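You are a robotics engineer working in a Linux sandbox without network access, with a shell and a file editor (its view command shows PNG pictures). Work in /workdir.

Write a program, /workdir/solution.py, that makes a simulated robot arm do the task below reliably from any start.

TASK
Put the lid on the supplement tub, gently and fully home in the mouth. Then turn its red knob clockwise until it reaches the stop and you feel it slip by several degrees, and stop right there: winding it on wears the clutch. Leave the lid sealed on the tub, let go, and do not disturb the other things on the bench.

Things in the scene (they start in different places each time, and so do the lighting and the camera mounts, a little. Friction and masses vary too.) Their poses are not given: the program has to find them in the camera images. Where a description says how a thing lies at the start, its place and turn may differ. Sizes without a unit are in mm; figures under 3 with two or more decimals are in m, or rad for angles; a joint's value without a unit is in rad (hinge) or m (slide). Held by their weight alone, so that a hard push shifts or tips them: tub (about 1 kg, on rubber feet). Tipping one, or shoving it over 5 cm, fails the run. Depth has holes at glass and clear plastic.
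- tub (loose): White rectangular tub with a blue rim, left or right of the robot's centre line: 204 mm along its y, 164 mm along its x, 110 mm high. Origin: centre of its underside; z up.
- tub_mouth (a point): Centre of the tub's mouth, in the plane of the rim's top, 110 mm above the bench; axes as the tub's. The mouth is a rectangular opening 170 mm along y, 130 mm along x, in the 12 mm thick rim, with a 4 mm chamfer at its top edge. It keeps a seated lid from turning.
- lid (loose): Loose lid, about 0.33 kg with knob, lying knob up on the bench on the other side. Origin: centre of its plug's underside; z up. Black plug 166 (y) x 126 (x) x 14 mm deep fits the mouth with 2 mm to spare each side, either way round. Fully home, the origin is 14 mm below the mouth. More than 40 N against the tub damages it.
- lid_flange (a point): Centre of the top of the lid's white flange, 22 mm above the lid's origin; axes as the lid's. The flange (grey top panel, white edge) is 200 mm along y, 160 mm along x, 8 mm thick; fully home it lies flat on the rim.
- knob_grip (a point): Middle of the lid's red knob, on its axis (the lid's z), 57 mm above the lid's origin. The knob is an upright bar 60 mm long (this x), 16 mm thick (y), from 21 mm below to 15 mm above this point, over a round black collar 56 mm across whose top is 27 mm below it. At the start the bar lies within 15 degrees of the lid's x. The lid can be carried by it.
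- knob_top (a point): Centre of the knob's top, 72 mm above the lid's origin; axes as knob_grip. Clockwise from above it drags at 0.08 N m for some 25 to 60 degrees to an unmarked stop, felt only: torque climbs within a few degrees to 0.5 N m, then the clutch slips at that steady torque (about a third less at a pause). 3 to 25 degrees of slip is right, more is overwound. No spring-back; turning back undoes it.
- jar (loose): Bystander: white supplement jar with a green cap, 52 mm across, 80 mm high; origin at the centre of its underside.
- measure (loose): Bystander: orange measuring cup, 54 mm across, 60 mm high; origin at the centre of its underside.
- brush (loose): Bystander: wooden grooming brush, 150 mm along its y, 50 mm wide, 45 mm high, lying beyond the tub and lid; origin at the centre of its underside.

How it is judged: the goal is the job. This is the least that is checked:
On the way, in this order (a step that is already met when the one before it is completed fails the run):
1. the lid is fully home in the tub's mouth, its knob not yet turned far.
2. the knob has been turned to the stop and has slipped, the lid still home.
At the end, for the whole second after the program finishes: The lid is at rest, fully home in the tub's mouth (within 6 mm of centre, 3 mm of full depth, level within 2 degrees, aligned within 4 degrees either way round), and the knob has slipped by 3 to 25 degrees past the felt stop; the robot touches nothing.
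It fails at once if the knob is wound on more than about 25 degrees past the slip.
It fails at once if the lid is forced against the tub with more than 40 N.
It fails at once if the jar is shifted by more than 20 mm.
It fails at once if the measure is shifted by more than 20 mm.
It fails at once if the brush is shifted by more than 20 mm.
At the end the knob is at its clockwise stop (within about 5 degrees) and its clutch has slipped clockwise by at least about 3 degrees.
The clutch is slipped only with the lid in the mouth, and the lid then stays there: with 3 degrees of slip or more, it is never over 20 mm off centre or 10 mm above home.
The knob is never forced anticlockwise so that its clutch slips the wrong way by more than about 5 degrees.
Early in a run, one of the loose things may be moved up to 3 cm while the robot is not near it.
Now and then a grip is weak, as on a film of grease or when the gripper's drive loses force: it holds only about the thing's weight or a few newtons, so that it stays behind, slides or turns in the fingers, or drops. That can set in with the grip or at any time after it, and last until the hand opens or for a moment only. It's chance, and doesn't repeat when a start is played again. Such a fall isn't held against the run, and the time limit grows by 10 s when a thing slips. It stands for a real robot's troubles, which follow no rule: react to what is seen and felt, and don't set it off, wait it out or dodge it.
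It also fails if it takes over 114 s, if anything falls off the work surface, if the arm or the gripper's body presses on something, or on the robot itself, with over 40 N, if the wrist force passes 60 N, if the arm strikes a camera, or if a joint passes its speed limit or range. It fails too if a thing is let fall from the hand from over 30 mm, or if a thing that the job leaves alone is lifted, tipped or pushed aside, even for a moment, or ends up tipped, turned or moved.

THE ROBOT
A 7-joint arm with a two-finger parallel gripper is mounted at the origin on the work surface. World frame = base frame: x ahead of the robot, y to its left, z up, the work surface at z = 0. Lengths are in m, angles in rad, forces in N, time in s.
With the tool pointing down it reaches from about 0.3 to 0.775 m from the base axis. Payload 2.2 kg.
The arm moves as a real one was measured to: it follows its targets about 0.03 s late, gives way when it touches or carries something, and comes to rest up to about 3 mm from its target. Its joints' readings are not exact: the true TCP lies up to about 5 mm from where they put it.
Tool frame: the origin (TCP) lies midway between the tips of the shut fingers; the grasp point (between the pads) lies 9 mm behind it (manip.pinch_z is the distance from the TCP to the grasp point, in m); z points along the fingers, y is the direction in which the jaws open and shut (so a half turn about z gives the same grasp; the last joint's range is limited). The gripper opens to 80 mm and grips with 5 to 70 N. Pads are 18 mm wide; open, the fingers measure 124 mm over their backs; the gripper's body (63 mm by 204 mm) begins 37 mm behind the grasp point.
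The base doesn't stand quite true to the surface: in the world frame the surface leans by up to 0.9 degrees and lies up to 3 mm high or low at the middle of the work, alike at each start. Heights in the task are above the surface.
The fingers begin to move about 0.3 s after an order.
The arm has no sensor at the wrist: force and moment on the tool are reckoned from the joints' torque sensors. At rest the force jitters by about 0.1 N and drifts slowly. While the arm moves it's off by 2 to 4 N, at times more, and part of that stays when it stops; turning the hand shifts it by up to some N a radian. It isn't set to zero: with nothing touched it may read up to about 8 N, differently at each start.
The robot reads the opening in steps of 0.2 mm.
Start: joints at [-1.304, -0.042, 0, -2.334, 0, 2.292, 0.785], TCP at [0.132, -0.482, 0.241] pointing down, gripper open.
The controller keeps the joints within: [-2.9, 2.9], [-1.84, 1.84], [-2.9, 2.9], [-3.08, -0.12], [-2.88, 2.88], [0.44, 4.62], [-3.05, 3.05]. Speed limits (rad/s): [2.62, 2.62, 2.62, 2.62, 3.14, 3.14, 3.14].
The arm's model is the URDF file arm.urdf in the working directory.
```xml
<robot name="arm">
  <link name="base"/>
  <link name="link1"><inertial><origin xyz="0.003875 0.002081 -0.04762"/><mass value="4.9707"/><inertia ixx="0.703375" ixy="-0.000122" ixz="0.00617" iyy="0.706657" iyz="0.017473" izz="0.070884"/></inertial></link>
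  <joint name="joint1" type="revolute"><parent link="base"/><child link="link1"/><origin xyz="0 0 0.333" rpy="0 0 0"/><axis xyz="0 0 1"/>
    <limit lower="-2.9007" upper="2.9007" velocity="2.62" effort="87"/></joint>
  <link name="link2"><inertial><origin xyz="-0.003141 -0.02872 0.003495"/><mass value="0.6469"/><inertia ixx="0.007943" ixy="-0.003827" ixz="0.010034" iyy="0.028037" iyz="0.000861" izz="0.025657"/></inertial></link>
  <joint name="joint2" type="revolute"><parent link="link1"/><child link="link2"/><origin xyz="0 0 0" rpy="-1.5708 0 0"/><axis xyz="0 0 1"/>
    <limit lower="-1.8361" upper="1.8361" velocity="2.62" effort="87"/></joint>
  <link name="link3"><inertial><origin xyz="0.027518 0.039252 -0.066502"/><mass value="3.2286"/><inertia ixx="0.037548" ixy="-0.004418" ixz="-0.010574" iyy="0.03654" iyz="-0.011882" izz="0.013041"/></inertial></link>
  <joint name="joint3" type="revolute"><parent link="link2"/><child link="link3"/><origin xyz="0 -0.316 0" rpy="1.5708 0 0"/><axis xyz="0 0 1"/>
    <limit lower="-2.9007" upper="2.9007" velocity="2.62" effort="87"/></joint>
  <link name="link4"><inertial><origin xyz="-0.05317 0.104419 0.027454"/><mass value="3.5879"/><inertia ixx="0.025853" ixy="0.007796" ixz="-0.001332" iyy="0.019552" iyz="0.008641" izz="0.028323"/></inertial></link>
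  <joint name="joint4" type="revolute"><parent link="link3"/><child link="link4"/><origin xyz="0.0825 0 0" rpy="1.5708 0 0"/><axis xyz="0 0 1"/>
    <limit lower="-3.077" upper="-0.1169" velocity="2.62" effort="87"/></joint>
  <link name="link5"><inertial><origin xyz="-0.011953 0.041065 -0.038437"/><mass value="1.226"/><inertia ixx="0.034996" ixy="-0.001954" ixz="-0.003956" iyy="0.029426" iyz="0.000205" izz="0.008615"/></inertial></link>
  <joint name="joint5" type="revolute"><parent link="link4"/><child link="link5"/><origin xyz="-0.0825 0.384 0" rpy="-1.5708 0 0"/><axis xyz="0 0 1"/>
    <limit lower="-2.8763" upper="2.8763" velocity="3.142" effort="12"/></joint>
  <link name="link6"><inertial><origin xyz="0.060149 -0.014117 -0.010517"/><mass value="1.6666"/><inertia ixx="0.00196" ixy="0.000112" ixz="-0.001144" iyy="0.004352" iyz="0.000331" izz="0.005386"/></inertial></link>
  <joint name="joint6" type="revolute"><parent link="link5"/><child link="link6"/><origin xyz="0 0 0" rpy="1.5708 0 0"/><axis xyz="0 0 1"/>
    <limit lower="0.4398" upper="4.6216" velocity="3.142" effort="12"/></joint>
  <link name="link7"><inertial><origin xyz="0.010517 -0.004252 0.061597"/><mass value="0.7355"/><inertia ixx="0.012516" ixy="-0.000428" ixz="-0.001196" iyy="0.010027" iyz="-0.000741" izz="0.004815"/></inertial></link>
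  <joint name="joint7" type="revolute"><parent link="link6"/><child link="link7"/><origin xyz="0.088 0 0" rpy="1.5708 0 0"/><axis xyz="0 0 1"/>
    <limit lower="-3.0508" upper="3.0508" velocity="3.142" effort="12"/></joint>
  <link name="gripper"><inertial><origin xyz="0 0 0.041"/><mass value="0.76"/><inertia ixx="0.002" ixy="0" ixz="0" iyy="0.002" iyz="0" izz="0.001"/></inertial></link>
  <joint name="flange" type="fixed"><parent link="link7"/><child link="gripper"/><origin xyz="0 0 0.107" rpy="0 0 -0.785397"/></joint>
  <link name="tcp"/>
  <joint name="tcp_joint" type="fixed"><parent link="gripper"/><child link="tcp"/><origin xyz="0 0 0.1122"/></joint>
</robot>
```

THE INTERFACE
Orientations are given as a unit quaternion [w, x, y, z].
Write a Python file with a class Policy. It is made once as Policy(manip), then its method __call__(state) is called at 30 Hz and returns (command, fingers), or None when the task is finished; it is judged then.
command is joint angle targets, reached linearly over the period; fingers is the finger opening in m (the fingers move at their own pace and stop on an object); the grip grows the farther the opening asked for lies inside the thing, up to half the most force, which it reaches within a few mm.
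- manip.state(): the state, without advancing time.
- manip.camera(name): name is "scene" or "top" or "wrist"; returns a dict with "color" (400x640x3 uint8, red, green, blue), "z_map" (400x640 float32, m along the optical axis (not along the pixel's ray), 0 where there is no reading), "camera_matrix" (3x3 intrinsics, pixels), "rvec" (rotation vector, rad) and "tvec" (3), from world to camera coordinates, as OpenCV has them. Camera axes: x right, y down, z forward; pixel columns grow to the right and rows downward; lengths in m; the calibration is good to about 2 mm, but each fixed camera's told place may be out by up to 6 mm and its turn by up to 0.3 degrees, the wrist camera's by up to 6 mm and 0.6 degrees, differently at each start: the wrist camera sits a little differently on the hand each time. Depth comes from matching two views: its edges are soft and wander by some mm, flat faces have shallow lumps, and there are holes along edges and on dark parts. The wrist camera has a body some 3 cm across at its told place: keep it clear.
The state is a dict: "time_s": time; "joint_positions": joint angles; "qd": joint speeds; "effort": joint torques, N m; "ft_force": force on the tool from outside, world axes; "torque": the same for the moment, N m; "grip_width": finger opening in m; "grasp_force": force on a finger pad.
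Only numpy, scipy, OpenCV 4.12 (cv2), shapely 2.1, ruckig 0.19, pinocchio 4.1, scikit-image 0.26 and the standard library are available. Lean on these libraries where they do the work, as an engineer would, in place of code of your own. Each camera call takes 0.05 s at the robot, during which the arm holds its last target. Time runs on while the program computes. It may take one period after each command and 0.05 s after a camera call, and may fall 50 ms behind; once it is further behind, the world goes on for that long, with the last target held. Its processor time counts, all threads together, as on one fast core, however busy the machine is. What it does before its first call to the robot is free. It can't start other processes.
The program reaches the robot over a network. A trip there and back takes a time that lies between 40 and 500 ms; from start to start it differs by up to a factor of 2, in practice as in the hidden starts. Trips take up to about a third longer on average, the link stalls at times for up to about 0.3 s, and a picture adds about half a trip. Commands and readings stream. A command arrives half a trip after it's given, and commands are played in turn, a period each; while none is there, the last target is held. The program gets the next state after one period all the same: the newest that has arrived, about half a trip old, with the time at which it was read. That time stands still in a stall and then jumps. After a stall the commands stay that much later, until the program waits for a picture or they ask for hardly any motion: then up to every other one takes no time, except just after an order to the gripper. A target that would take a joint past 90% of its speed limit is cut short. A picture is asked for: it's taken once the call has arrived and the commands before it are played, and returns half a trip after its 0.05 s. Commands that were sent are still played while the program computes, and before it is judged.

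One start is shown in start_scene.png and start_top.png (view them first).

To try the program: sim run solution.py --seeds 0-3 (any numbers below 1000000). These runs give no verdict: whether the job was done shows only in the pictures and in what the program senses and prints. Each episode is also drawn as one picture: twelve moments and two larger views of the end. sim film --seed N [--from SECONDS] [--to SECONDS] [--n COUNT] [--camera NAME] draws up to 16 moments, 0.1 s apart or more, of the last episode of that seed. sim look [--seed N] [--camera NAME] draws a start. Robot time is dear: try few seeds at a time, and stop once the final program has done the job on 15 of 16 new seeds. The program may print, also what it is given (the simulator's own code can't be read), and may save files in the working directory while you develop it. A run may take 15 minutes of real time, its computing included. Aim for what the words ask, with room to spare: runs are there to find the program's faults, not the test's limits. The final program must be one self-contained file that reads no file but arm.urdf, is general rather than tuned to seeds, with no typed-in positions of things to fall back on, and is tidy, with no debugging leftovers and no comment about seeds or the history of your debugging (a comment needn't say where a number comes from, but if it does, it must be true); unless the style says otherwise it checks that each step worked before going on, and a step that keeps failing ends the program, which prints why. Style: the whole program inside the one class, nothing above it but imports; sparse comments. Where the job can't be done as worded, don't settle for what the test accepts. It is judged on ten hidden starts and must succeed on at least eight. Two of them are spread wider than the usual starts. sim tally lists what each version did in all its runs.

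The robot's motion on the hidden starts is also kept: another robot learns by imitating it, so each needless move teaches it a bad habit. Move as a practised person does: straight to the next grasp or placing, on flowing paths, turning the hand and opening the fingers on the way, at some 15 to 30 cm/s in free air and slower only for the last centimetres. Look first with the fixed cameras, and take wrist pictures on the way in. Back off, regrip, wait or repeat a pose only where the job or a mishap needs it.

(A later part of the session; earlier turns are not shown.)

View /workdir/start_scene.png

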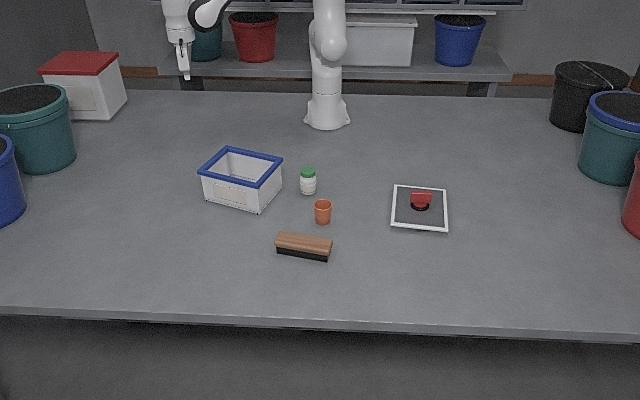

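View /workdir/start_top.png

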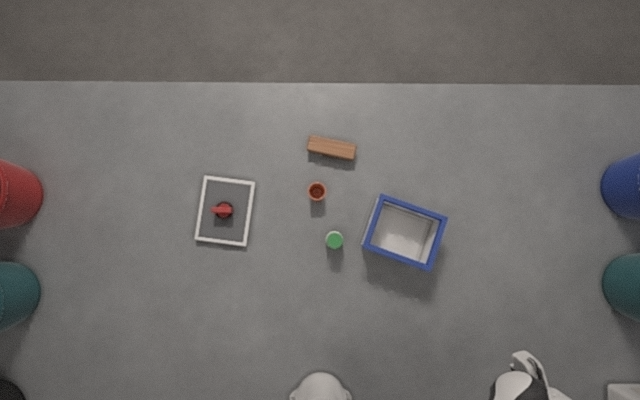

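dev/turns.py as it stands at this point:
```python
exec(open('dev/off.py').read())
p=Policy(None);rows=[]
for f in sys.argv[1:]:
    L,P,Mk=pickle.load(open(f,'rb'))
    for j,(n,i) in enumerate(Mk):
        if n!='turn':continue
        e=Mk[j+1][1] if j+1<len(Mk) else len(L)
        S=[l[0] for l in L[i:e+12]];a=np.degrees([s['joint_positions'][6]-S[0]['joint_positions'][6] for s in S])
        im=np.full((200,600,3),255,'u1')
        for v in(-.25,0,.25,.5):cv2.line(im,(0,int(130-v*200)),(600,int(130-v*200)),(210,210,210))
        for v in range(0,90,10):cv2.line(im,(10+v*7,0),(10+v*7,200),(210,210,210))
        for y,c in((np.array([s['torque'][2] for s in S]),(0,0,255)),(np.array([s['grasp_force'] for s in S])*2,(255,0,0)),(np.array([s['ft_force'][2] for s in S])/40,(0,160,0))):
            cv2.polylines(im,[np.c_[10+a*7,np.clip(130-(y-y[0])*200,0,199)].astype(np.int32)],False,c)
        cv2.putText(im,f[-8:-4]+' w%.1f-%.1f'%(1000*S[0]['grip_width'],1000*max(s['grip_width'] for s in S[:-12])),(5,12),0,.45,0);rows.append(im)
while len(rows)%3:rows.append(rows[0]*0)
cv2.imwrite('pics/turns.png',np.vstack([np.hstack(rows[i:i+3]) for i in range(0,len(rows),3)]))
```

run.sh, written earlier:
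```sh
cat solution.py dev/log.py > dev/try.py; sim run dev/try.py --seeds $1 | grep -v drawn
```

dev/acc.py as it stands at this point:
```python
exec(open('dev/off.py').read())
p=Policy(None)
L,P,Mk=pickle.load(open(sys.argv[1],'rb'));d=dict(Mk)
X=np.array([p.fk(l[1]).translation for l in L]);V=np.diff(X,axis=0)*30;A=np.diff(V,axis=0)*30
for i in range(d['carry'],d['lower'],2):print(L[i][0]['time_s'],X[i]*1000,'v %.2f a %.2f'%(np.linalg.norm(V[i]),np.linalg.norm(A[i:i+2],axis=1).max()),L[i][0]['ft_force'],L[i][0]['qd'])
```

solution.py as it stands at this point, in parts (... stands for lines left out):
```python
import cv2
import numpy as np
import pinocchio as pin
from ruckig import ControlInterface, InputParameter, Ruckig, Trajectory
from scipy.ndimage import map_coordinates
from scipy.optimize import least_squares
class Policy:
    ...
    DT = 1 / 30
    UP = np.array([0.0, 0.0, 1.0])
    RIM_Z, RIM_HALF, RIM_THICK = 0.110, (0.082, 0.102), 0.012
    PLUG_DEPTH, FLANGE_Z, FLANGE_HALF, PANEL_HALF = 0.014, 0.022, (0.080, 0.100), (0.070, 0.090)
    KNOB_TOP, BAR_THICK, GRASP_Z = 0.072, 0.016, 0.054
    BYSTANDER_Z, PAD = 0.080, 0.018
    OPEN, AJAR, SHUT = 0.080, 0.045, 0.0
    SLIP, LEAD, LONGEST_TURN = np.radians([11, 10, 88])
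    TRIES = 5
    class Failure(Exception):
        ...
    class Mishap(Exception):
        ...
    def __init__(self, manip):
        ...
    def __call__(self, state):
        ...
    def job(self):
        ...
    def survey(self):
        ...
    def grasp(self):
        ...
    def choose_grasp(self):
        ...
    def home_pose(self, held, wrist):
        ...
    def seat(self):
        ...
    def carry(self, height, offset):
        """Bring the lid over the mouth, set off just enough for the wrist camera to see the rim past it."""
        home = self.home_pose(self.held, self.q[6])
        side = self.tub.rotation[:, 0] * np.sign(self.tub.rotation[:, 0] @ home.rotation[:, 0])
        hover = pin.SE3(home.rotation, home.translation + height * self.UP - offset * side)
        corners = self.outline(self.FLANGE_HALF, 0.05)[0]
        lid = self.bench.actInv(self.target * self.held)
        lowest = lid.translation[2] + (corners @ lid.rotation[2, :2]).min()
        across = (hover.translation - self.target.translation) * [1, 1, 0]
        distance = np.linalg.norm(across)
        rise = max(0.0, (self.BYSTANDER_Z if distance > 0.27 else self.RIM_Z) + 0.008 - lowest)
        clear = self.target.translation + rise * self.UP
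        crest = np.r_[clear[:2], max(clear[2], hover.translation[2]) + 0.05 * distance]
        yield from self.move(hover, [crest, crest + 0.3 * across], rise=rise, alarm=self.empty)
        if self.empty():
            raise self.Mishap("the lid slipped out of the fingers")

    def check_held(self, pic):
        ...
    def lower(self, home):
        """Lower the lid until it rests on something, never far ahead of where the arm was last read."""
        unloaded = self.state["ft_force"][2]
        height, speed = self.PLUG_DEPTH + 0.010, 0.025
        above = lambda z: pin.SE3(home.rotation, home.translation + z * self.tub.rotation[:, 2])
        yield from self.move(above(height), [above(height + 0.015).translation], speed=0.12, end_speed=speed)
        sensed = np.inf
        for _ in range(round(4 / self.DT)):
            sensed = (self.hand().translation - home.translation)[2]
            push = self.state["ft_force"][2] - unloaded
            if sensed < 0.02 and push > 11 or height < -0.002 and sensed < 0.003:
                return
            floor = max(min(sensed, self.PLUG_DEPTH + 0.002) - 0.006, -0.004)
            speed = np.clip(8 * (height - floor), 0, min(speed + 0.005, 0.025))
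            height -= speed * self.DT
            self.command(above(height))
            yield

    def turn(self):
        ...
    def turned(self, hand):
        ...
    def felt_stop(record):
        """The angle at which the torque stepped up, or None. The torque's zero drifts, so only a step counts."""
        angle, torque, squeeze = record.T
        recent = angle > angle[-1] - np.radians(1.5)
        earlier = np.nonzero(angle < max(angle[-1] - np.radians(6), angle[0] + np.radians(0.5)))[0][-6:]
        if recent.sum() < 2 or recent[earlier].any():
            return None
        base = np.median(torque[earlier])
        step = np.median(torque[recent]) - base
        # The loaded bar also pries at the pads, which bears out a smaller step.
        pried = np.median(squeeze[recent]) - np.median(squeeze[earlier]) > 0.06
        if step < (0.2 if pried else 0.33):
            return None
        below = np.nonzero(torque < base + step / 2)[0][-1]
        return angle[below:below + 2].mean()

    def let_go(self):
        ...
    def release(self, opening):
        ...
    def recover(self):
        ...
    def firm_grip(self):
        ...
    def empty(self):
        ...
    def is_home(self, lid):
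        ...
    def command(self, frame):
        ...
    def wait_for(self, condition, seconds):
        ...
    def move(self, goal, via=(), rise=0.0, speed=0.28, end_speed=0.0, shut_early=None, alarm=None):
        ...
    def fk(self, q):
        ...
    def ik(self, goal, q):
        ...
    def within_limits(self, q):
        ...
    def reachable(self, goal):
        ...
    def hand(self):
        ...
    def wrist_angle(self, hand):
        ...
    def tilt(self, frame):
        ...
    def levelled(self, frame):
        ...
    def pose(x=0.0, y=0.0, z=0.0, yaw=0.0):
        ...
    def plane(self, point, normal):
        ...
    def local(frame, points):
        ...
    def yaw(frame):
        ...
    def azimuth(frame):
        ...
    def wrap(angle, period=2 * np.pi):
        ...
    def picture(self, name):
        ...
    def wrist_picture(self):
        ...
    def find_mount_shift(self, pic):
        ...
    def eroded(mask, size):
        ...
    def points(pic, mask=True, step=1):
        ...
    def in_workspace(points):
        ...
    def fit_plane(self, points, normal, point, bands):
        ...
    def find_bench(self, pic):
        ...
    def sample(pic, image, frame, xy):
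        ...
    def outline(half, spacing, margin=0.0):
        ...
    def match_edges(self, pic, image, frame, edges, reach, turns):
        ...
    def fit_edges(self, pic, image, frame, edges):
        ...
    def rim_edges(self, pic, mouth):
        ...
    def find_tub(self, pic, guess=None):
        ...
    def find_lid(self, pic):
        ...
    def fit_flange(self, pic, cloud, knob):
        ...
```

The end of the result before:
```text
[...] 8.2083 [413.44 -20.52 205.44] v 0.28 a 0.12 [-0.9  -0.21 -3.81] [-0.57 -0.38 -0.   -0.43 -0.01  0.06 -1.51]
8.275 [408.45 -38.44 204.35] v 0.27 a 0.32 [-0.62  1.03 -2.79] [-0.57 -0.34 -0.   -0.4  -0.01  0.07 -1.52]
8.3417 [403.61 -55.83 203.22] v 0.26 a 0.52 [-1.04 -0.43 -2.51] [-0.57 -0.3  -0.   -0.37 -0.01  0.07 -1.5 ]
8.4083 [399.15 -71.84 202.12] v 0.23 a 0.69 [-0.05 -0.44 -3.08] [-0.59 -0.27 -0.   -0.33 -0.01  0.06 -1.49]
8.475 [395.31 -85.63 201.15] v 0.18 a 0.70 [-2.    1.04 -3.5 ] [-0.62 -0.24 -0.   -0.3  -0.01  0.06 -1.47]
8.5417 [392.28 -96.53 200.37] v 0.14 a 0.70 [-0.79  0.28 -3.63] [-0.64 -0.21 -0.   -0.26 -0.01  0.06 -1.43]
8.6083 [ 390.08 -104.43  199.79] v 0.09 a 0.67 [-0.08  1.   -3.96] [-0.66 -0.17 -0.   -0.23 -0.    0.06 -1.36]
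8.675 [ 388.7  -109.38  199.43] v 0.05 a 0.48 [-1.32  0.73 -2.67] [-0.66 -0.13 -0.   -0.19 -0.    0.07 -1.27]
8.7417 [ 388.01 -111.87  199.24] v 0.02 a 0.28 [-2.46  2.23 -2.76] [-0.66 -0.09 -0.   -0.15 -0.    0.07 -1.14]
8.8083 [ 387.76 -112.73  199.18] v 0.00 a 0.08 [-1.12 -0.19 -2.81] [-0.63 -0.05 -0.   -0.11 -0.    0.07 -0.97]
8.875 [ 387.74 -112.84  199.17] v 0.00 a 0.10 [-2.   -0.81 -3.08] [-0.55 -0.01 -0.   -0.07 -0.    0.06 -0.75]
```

```bash
cd /workdir; python - <<'E'
s=open('solution.py').read()
s=s.replace("+ 0.05 * distance]","+ 0.09 * distance]")
s=s.replace("height, speed = self.PLUG_DEPTH + 0.010, 0.025","height, speed = self.PLUG_DEPTH + 0.009, 0.02")
s=s.replace("        sensed = np.inf\n","")
s=s.replace("""            floor = max(min(sensed, self.PLUG_DEPTH + 0.002) - 0.006, -0.004)
            speed = np.clip(8 * (height - floor), 0, min(speed + 0.005, 0.025))
""","""            lead = min(sensed, self.PLUG_DEPTH) - height
            speed = max(0.0, min(0.02, speed + 0.004, 3 * (0.010 - lead), 8 * (height + 0.004)))
""")
s=s.replace("""> 0.06
        if step < (0.2 if pried else 0.33):""","""> 0.07
        if step < (0.14 if pried else 0.37):""")
open('solution.py','w').write(s)
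E
rm data/r_*; sh dev/run.sh 4-11; python dev/turns.py data/r_*.pkl
```

View /workdir/pics/turns.png

```text
seed 4: ran (18.01 s, 0.07 s of it while the program computed)
  peaks (forces smoothed over 0.04 s; joint_speed as a share of its limit): {'wrist_N': 5.65, 'joint_speed': 0.51}
  printed:
      tub [573.6 191.7 103. ][  0.3  -0.2 162.9] -> [573.8 194.9 107.7][  0.4  -0.4 163.8]
      home? True [ -0.2   0.8 -13.7][ 0.  -0.  -0.1] held [ 0.9 -0.4 44.2][-179.8   -0.2   -2. ]
      home? True [ -0.3   0.  -13.7][ 0.1 -0.2 -0.9] held [ 0.9 -0.4 44.2][-179.8   -0.2   -2. ]
    Done: lid home, stop felt after 43 degrees, turned 11 past it.
      /workdir/data/r_6022.pkl
seed 5: ran (18.99 s, 0.07 s of it while the program computed)
  peaks (forces smoothed over 0.04 s; joint_speed as a share of its limit): {'wrist_N': 6.34, 'joint_speed': 0.27}
  printed:
      tub [ 488.  -264.9  108. ][  0.2  -0.2 171.3] -> [ 491.4 -261.8  109.7][  0.1  -0.3 171.6]
      home? True [  0.8  -0.3 -13.6][-0. -0.  0.] held [ 0.7 -0.1 44. ][180.    0.2 168.4]
      home? True [  0.3   0.2 -13.5][ 0.  -0.1 -1.5] held [ 0.7 -0.1 44. ][180.    0.2 168.4]
    Done: lid home, stop felt after 32 degrees, turned 11 past it.
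      /workdir/data/r_9653.pkl
seed 6: ran (16.65 s, 0.07 s of it while the program computed)
  peaks (forces smoothed over 0.04 s; joint_speed as a share of its limit): {'wrist_N': 6.13, 'joint_speed': 0.23}
  printed:
      tub [541.2 181.4 113.2][  0.5  -0.2 175.2] -> [541.  188.6 107.9][  0.   -0.7 175.4]
      home? True [  0.5   0.8 -13.6][-0.  -0.1 -0.1] held [ 0.4 -0.5 44.5][ 179.5    0.4 -169.1]
      home? True [  0.7   0.5 -13.3][-0.1  0.1 -0.1] held [ 0.4 -0.5 44.5][ 179.5    0.4 -169.1]
    Done: lid home, stop felt after 16 degrees, turned 11 past it.
      /workdir/data/r_7443.pkl
seed 7: ran (18.39 s, 0.07 s of it while the program computed)
  peaks (forces smoothed over 0.04 s; joint_speed as a share of its limit): {'wrist_N': 6.51, 'joint_speed': 0.29}
  printed:
      tub [ 549.7 -169.3  110.3][  0.3   0.  169.2] -> [ 550.9 -162.6  109.2][  0.1  -0.7 169.7]
      home? True [  0.7  -0.4 -13.6][-0.1 -0.1 -0. ] held [ 0.6 -0.4 44.5][ 179.8    0.5 -179.4]
      home? True [  0.4   0.3 -13.3][-0.3  0.1 -1.5] held [ 0.6 -0.4 44.5][ 179.8    0.5 -179.4]
    Done: lid home, stop felt after 45 degrees, turned 11 past it.
      /workdir/data/r_4350.pkl
seed 8: ran (19.01 s, 0.06 s of it while the program computed)
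  peaks (forces smoothed over 0.04 s; joint_speed as a share of its limit): {'wrist_N': 7.31, 'joint_speed': 0.23}
  printed:
      tub [553.4 140.7 112.6][-0.2  0.2 11.3] -> [550.8 147.  107.8][-0.4  0.6 11.6]
      home? True [ -0.8  -0.1 -13.5][ 0.   0.1 -0. ] held [ 0.5  0.  44.1][179.9  -0.3   0.6]
      home? True [ -0.8  -0.2 -13.4][ 0.2  0.2 -1.2] held [ 0.5  0.  44.1][179.9  -0.3   0.6]
    Done: lid home, stop felt after 45 degrees, turned 11 past it.
      /workdir/data/r_1869.pkl
seed 9: ran (16.35 s, 0.06 s of it while the program computed)
  peaks (forces smoothed over 0.04 s; joint_speed as a share of its limit): {'wrist_N': 6.45, 'joint_speed': 0.31}
  printed:
      tub [ 466.1 -201.4  110.9][-0.2  0.3 11. ] -> [ 461.1 -200.4  110. ][-0.1  0.  11.4]
      home? True [ -0.9   0.4 -13.8][ 0.  0. -0.] held [-0.1 -0.  44.4][179.9   0.2  -1.8]
      home? True [ -0.7   0.4 -13.7][-0. -0. -0.] held [-0.1 -0.  44.4][179.9   0.2  -1.8]
    Done: lid home, stop felt after 0 degrees, turned 11 past it.
      /workdir/data/r_4635.pkl
seed 10: ran (16.97 s, 0.07 s of it while the program computed)
  peaks (forces smoothed over 0.04 s; joint_speed as a share of its limit): {'wrist_N': 5.27, 'joint_speed': 0.31}
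  printed:
      tub [606.4 105.1 109.2][  0.1  -0.3 165.7] -> [603.7 110.  108.1][  0.4  -0.6 166.3]
      home? True [ -0.1   0.7 -13.8][ 0. -0. -0.] held [-0.1 -0.7 44.4][-179.7    0.4  -13.2]
      home? True [  0.2   0.2 -13.8][-0.1 -0.2 -1.3] held [-0.1 -0.7 44.4][-179.7    0.4  -13.2]
    Done: lid home, stop felt after 31 degrees, turned 11 past it.
      /workdir/data/r_2888.pkl
seed 11: ran (18.29 s, 0.06 s of it while the program computed)
  peaks (forces smoothed over 0.04 s; joint_speed as a share of its limit): {'wrist_N': 6.1, 'joint_speed': 0.29}
  printed:
      tub [415.1 181.7 109.7][  0.4  -0.3 161.3] -> [420.2 185.7 108.6][ -0.   -0.3 161.4]
      home? True [  0.2   0.5 -13.9][ 0.   0.  -0.1] held [-0.2  0.1 44.6][179.7   0.2  -3.6]
      home? True [ -0.3   0.5 -13.6][ 0.3  0.4 -1.4] held [-0.2  0.1 44.6][179.7   0.2  -3.6]
    Done: lid home, stop felt after 41 degrees, turned 11 past it.
      /workdir/data/r_6015.pkl
8 run
```

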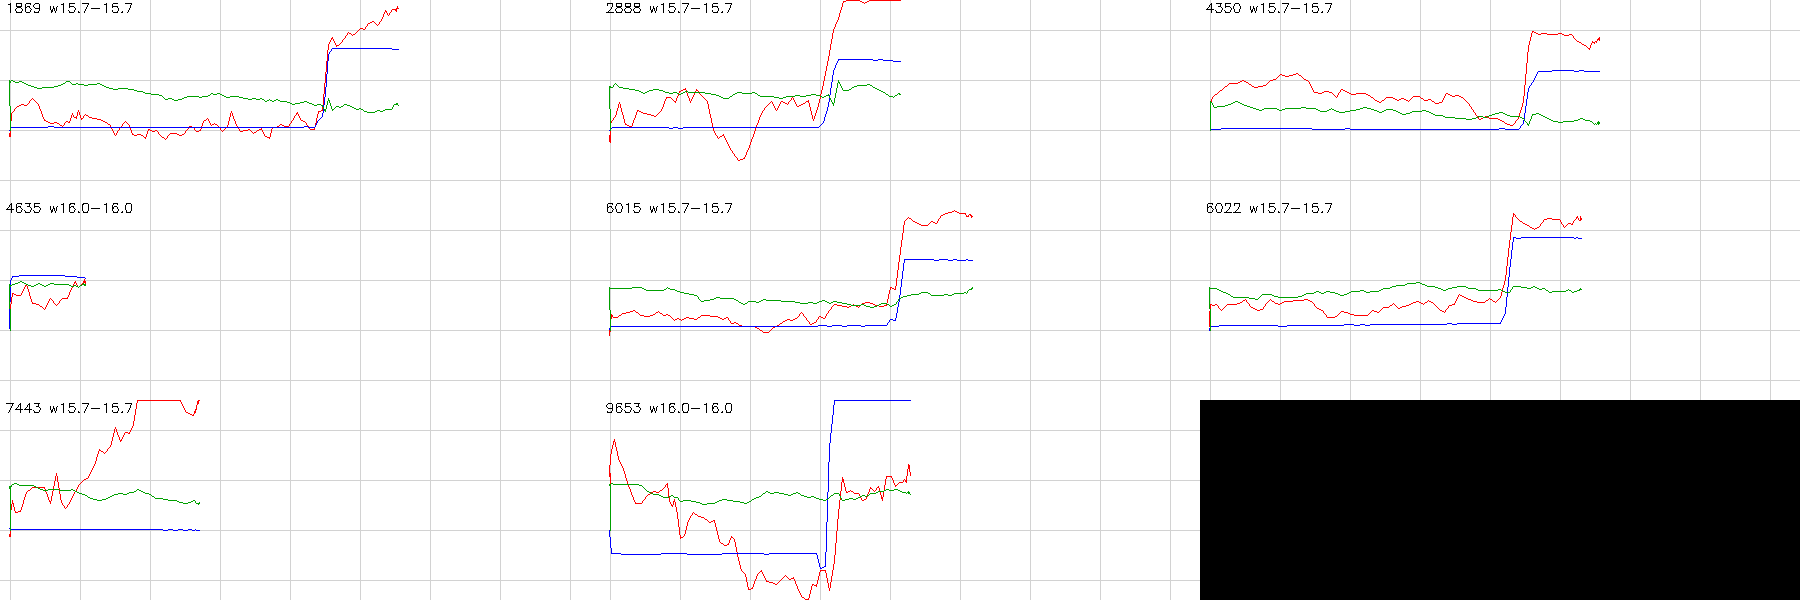

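```bash
cd /workdir; cat > dev/turns2.py <<'E'
exec(open('dev/off.py').read())
p=Policy(None);rows=[]
for f in sys.argv[1:]:
    L,P,Mk=pickle.load(open(f,'rb'))
    for j,(n,i) in enumerate(Mk):
        if n!='turn':continue
        e=Mk[j+1][1] if j+1<len(Mk) else len(L)
        S=[l[0] for l in L[i+1:e+8]];g=lambda k:np.array([s[k] for s in S]);a=np.degrees(g('joint_positions')[:,6]);a-=a[0]
        F=g('ft_force');Mz=g('torque')[:,2];t=g('time_s')
        print(f,'gf',g('grasp_force')[[0,1,2,5,10,15,20,25,30,-1]].round(3).tolist(),'dt',np.unique(np.diff(t).round(3)))
        im=np.full((330,900,3),255,'u1')
        for v in(-.5,-.25,0,.25,.5,.75):cv2.line(im,(0,int(200-v*200)),(900,int(200-v*200)),(210,210,210))
        for y,c in((Mz,(0,0,255)),(g('grasp_force'),(255,0,0)),(F[:,0]/15,(0,160,0)),(F[:,1]/15,(0,160,200)),(g('qd')[:,6],(0,0,0))):
            cv2.polylines(im,[np.c_[10+(t-t[0])*200,np.clip(200-(y-y[0])*200,0,329)].astype(np.int32)],False,c)
        cv2.putText(im,f[-8:-4],(5,12),0,.45,0);rows.append(im)
while len(rows)%2:rows.append(rows[0]*0)
cv2.imwrite('pics/turns.png',np.vstack([np.hstack(rows[i:i+2]) for i in range(0,len(rows),2)]))
E
python dev/turns2.py data/r_*.pkl; python dev/plot.py data/r_9653.pkl 5 20
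```

View /workdir/pics/turns.png

```text
data/r_1869.pkl gf [34.946, 34.946, 34.946, 34.946, 34.946, 34.955, 34.955, 34.954, 34.955, 35.149] dt [0.03]
data/r_2888.pkl gf [34.991, 34.992, 34.991, 34.991, 34.997, 34.997, 34.997, 34.998, 34.998, 35.163] dt [0.03]
data/r_4350.pkl gf [34.949, 34.949, 34.949, 34.949, 34.951, 34.952, 34.952, 34.952, 34.952, 35.095] dt [0.03]
Traceback (most recent call last):
  File "/workdir/dev/turns2.py", line 10, in <module>
    print(f,'gf',g('grasp_force')[[0,1,2,5,10,15,20,25,30,-1]].round(3).tolist(),'dt',np.unique(np.diff(t).round(3)))
                 ~~~~~~~~~~~~~~~~^^^^^^^^^^^^^^^^^^^^^^^^^^^^^
IndexError: index 30 is out of bounds for axis 0 with size 30
```

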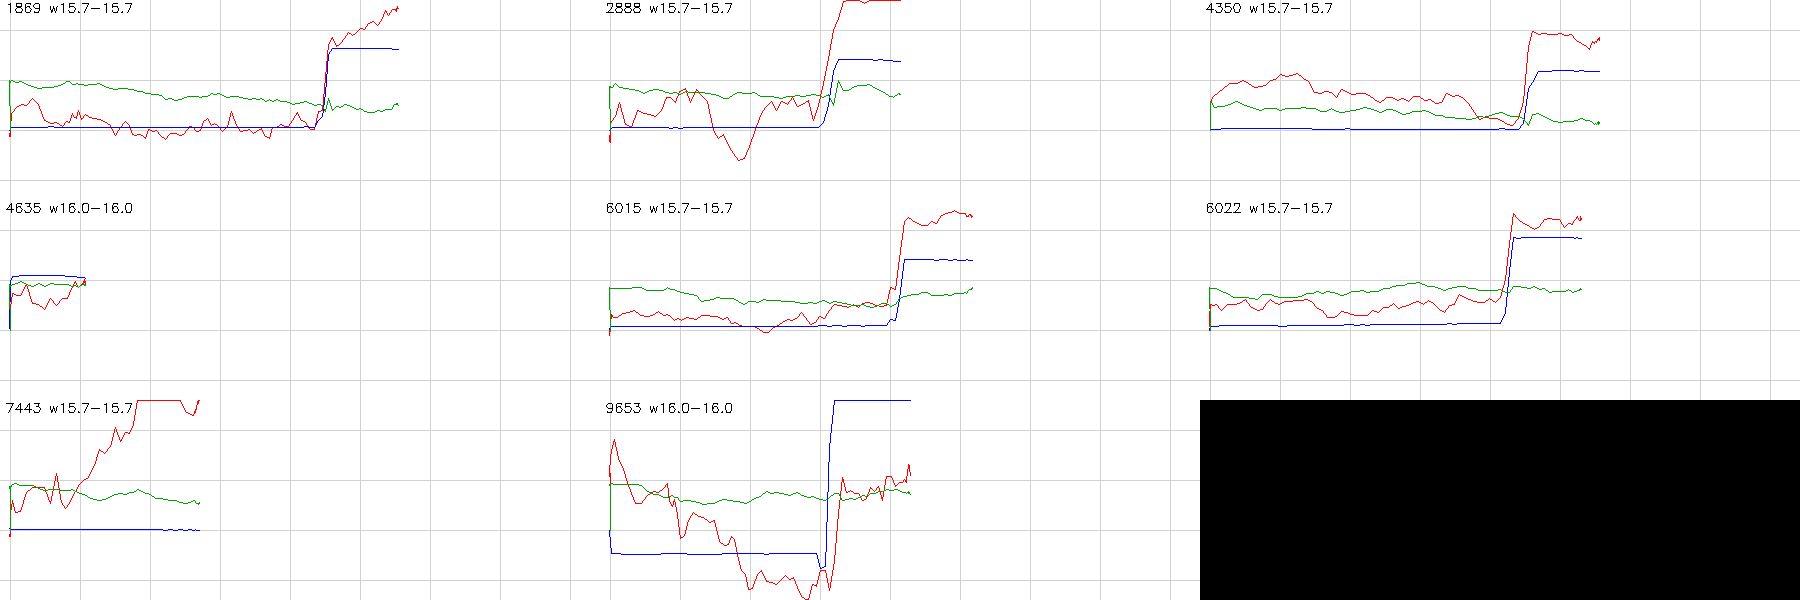

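```bash
cd /workdir; sed -i 's/25,30,-1/25,-1/' dev/turns2.py; python dev/turns2.py data/r_*.pkl
```

View /workdir/pics/turns.png

View /workdir/pics/plot.png

```text
data/r_1869.pkl gf [34.946, 34.946, 34.946, 34.946, 34.946, 34.955, 34.955, 34.954, 35.149] dt [0.03]
data/r_2888.pkl gf [34.991, 34.992, 34.991, 34.991, 34.997, 34.997, 34.997, 34.998, 35.163] dt [0.03]
data/r_4350.pkl gf [34.949, 34.949, 34.949, 34.949, 34.951, 34.952, 34.952, 34.952, 35.095] dt [0.03]
data/r_4635.pkl gf [33.787, 33.786, 33.786, 33.786, 33.911, 33.914, 33.912, 33.908, 33.908] dt [0.03]
data/r_6015.pkl gf [35.001, 35.001, 35.001, 35.001, 35.002, 35.006, 35.006, 35.006, 35.172] dt [0.03]
data/r_6022.pkl gf [34.96, 34.961, 34.961, 34.961, 34.971, 34.972, 34.973, 34.971, 35.191] dt [0.03]
data/r_7443.pkl gf [34.972, 34.972, 34.972, 34.972, 34.972, 34.971, 34.971, 34.971, 34.97] dt [0.03]
data/r_9653.pkl gf [34.302, 34.302, 34.303, 34.303, 34.303, 34.244, 34.243, 34.245, 34.976] dt [0.03]
```

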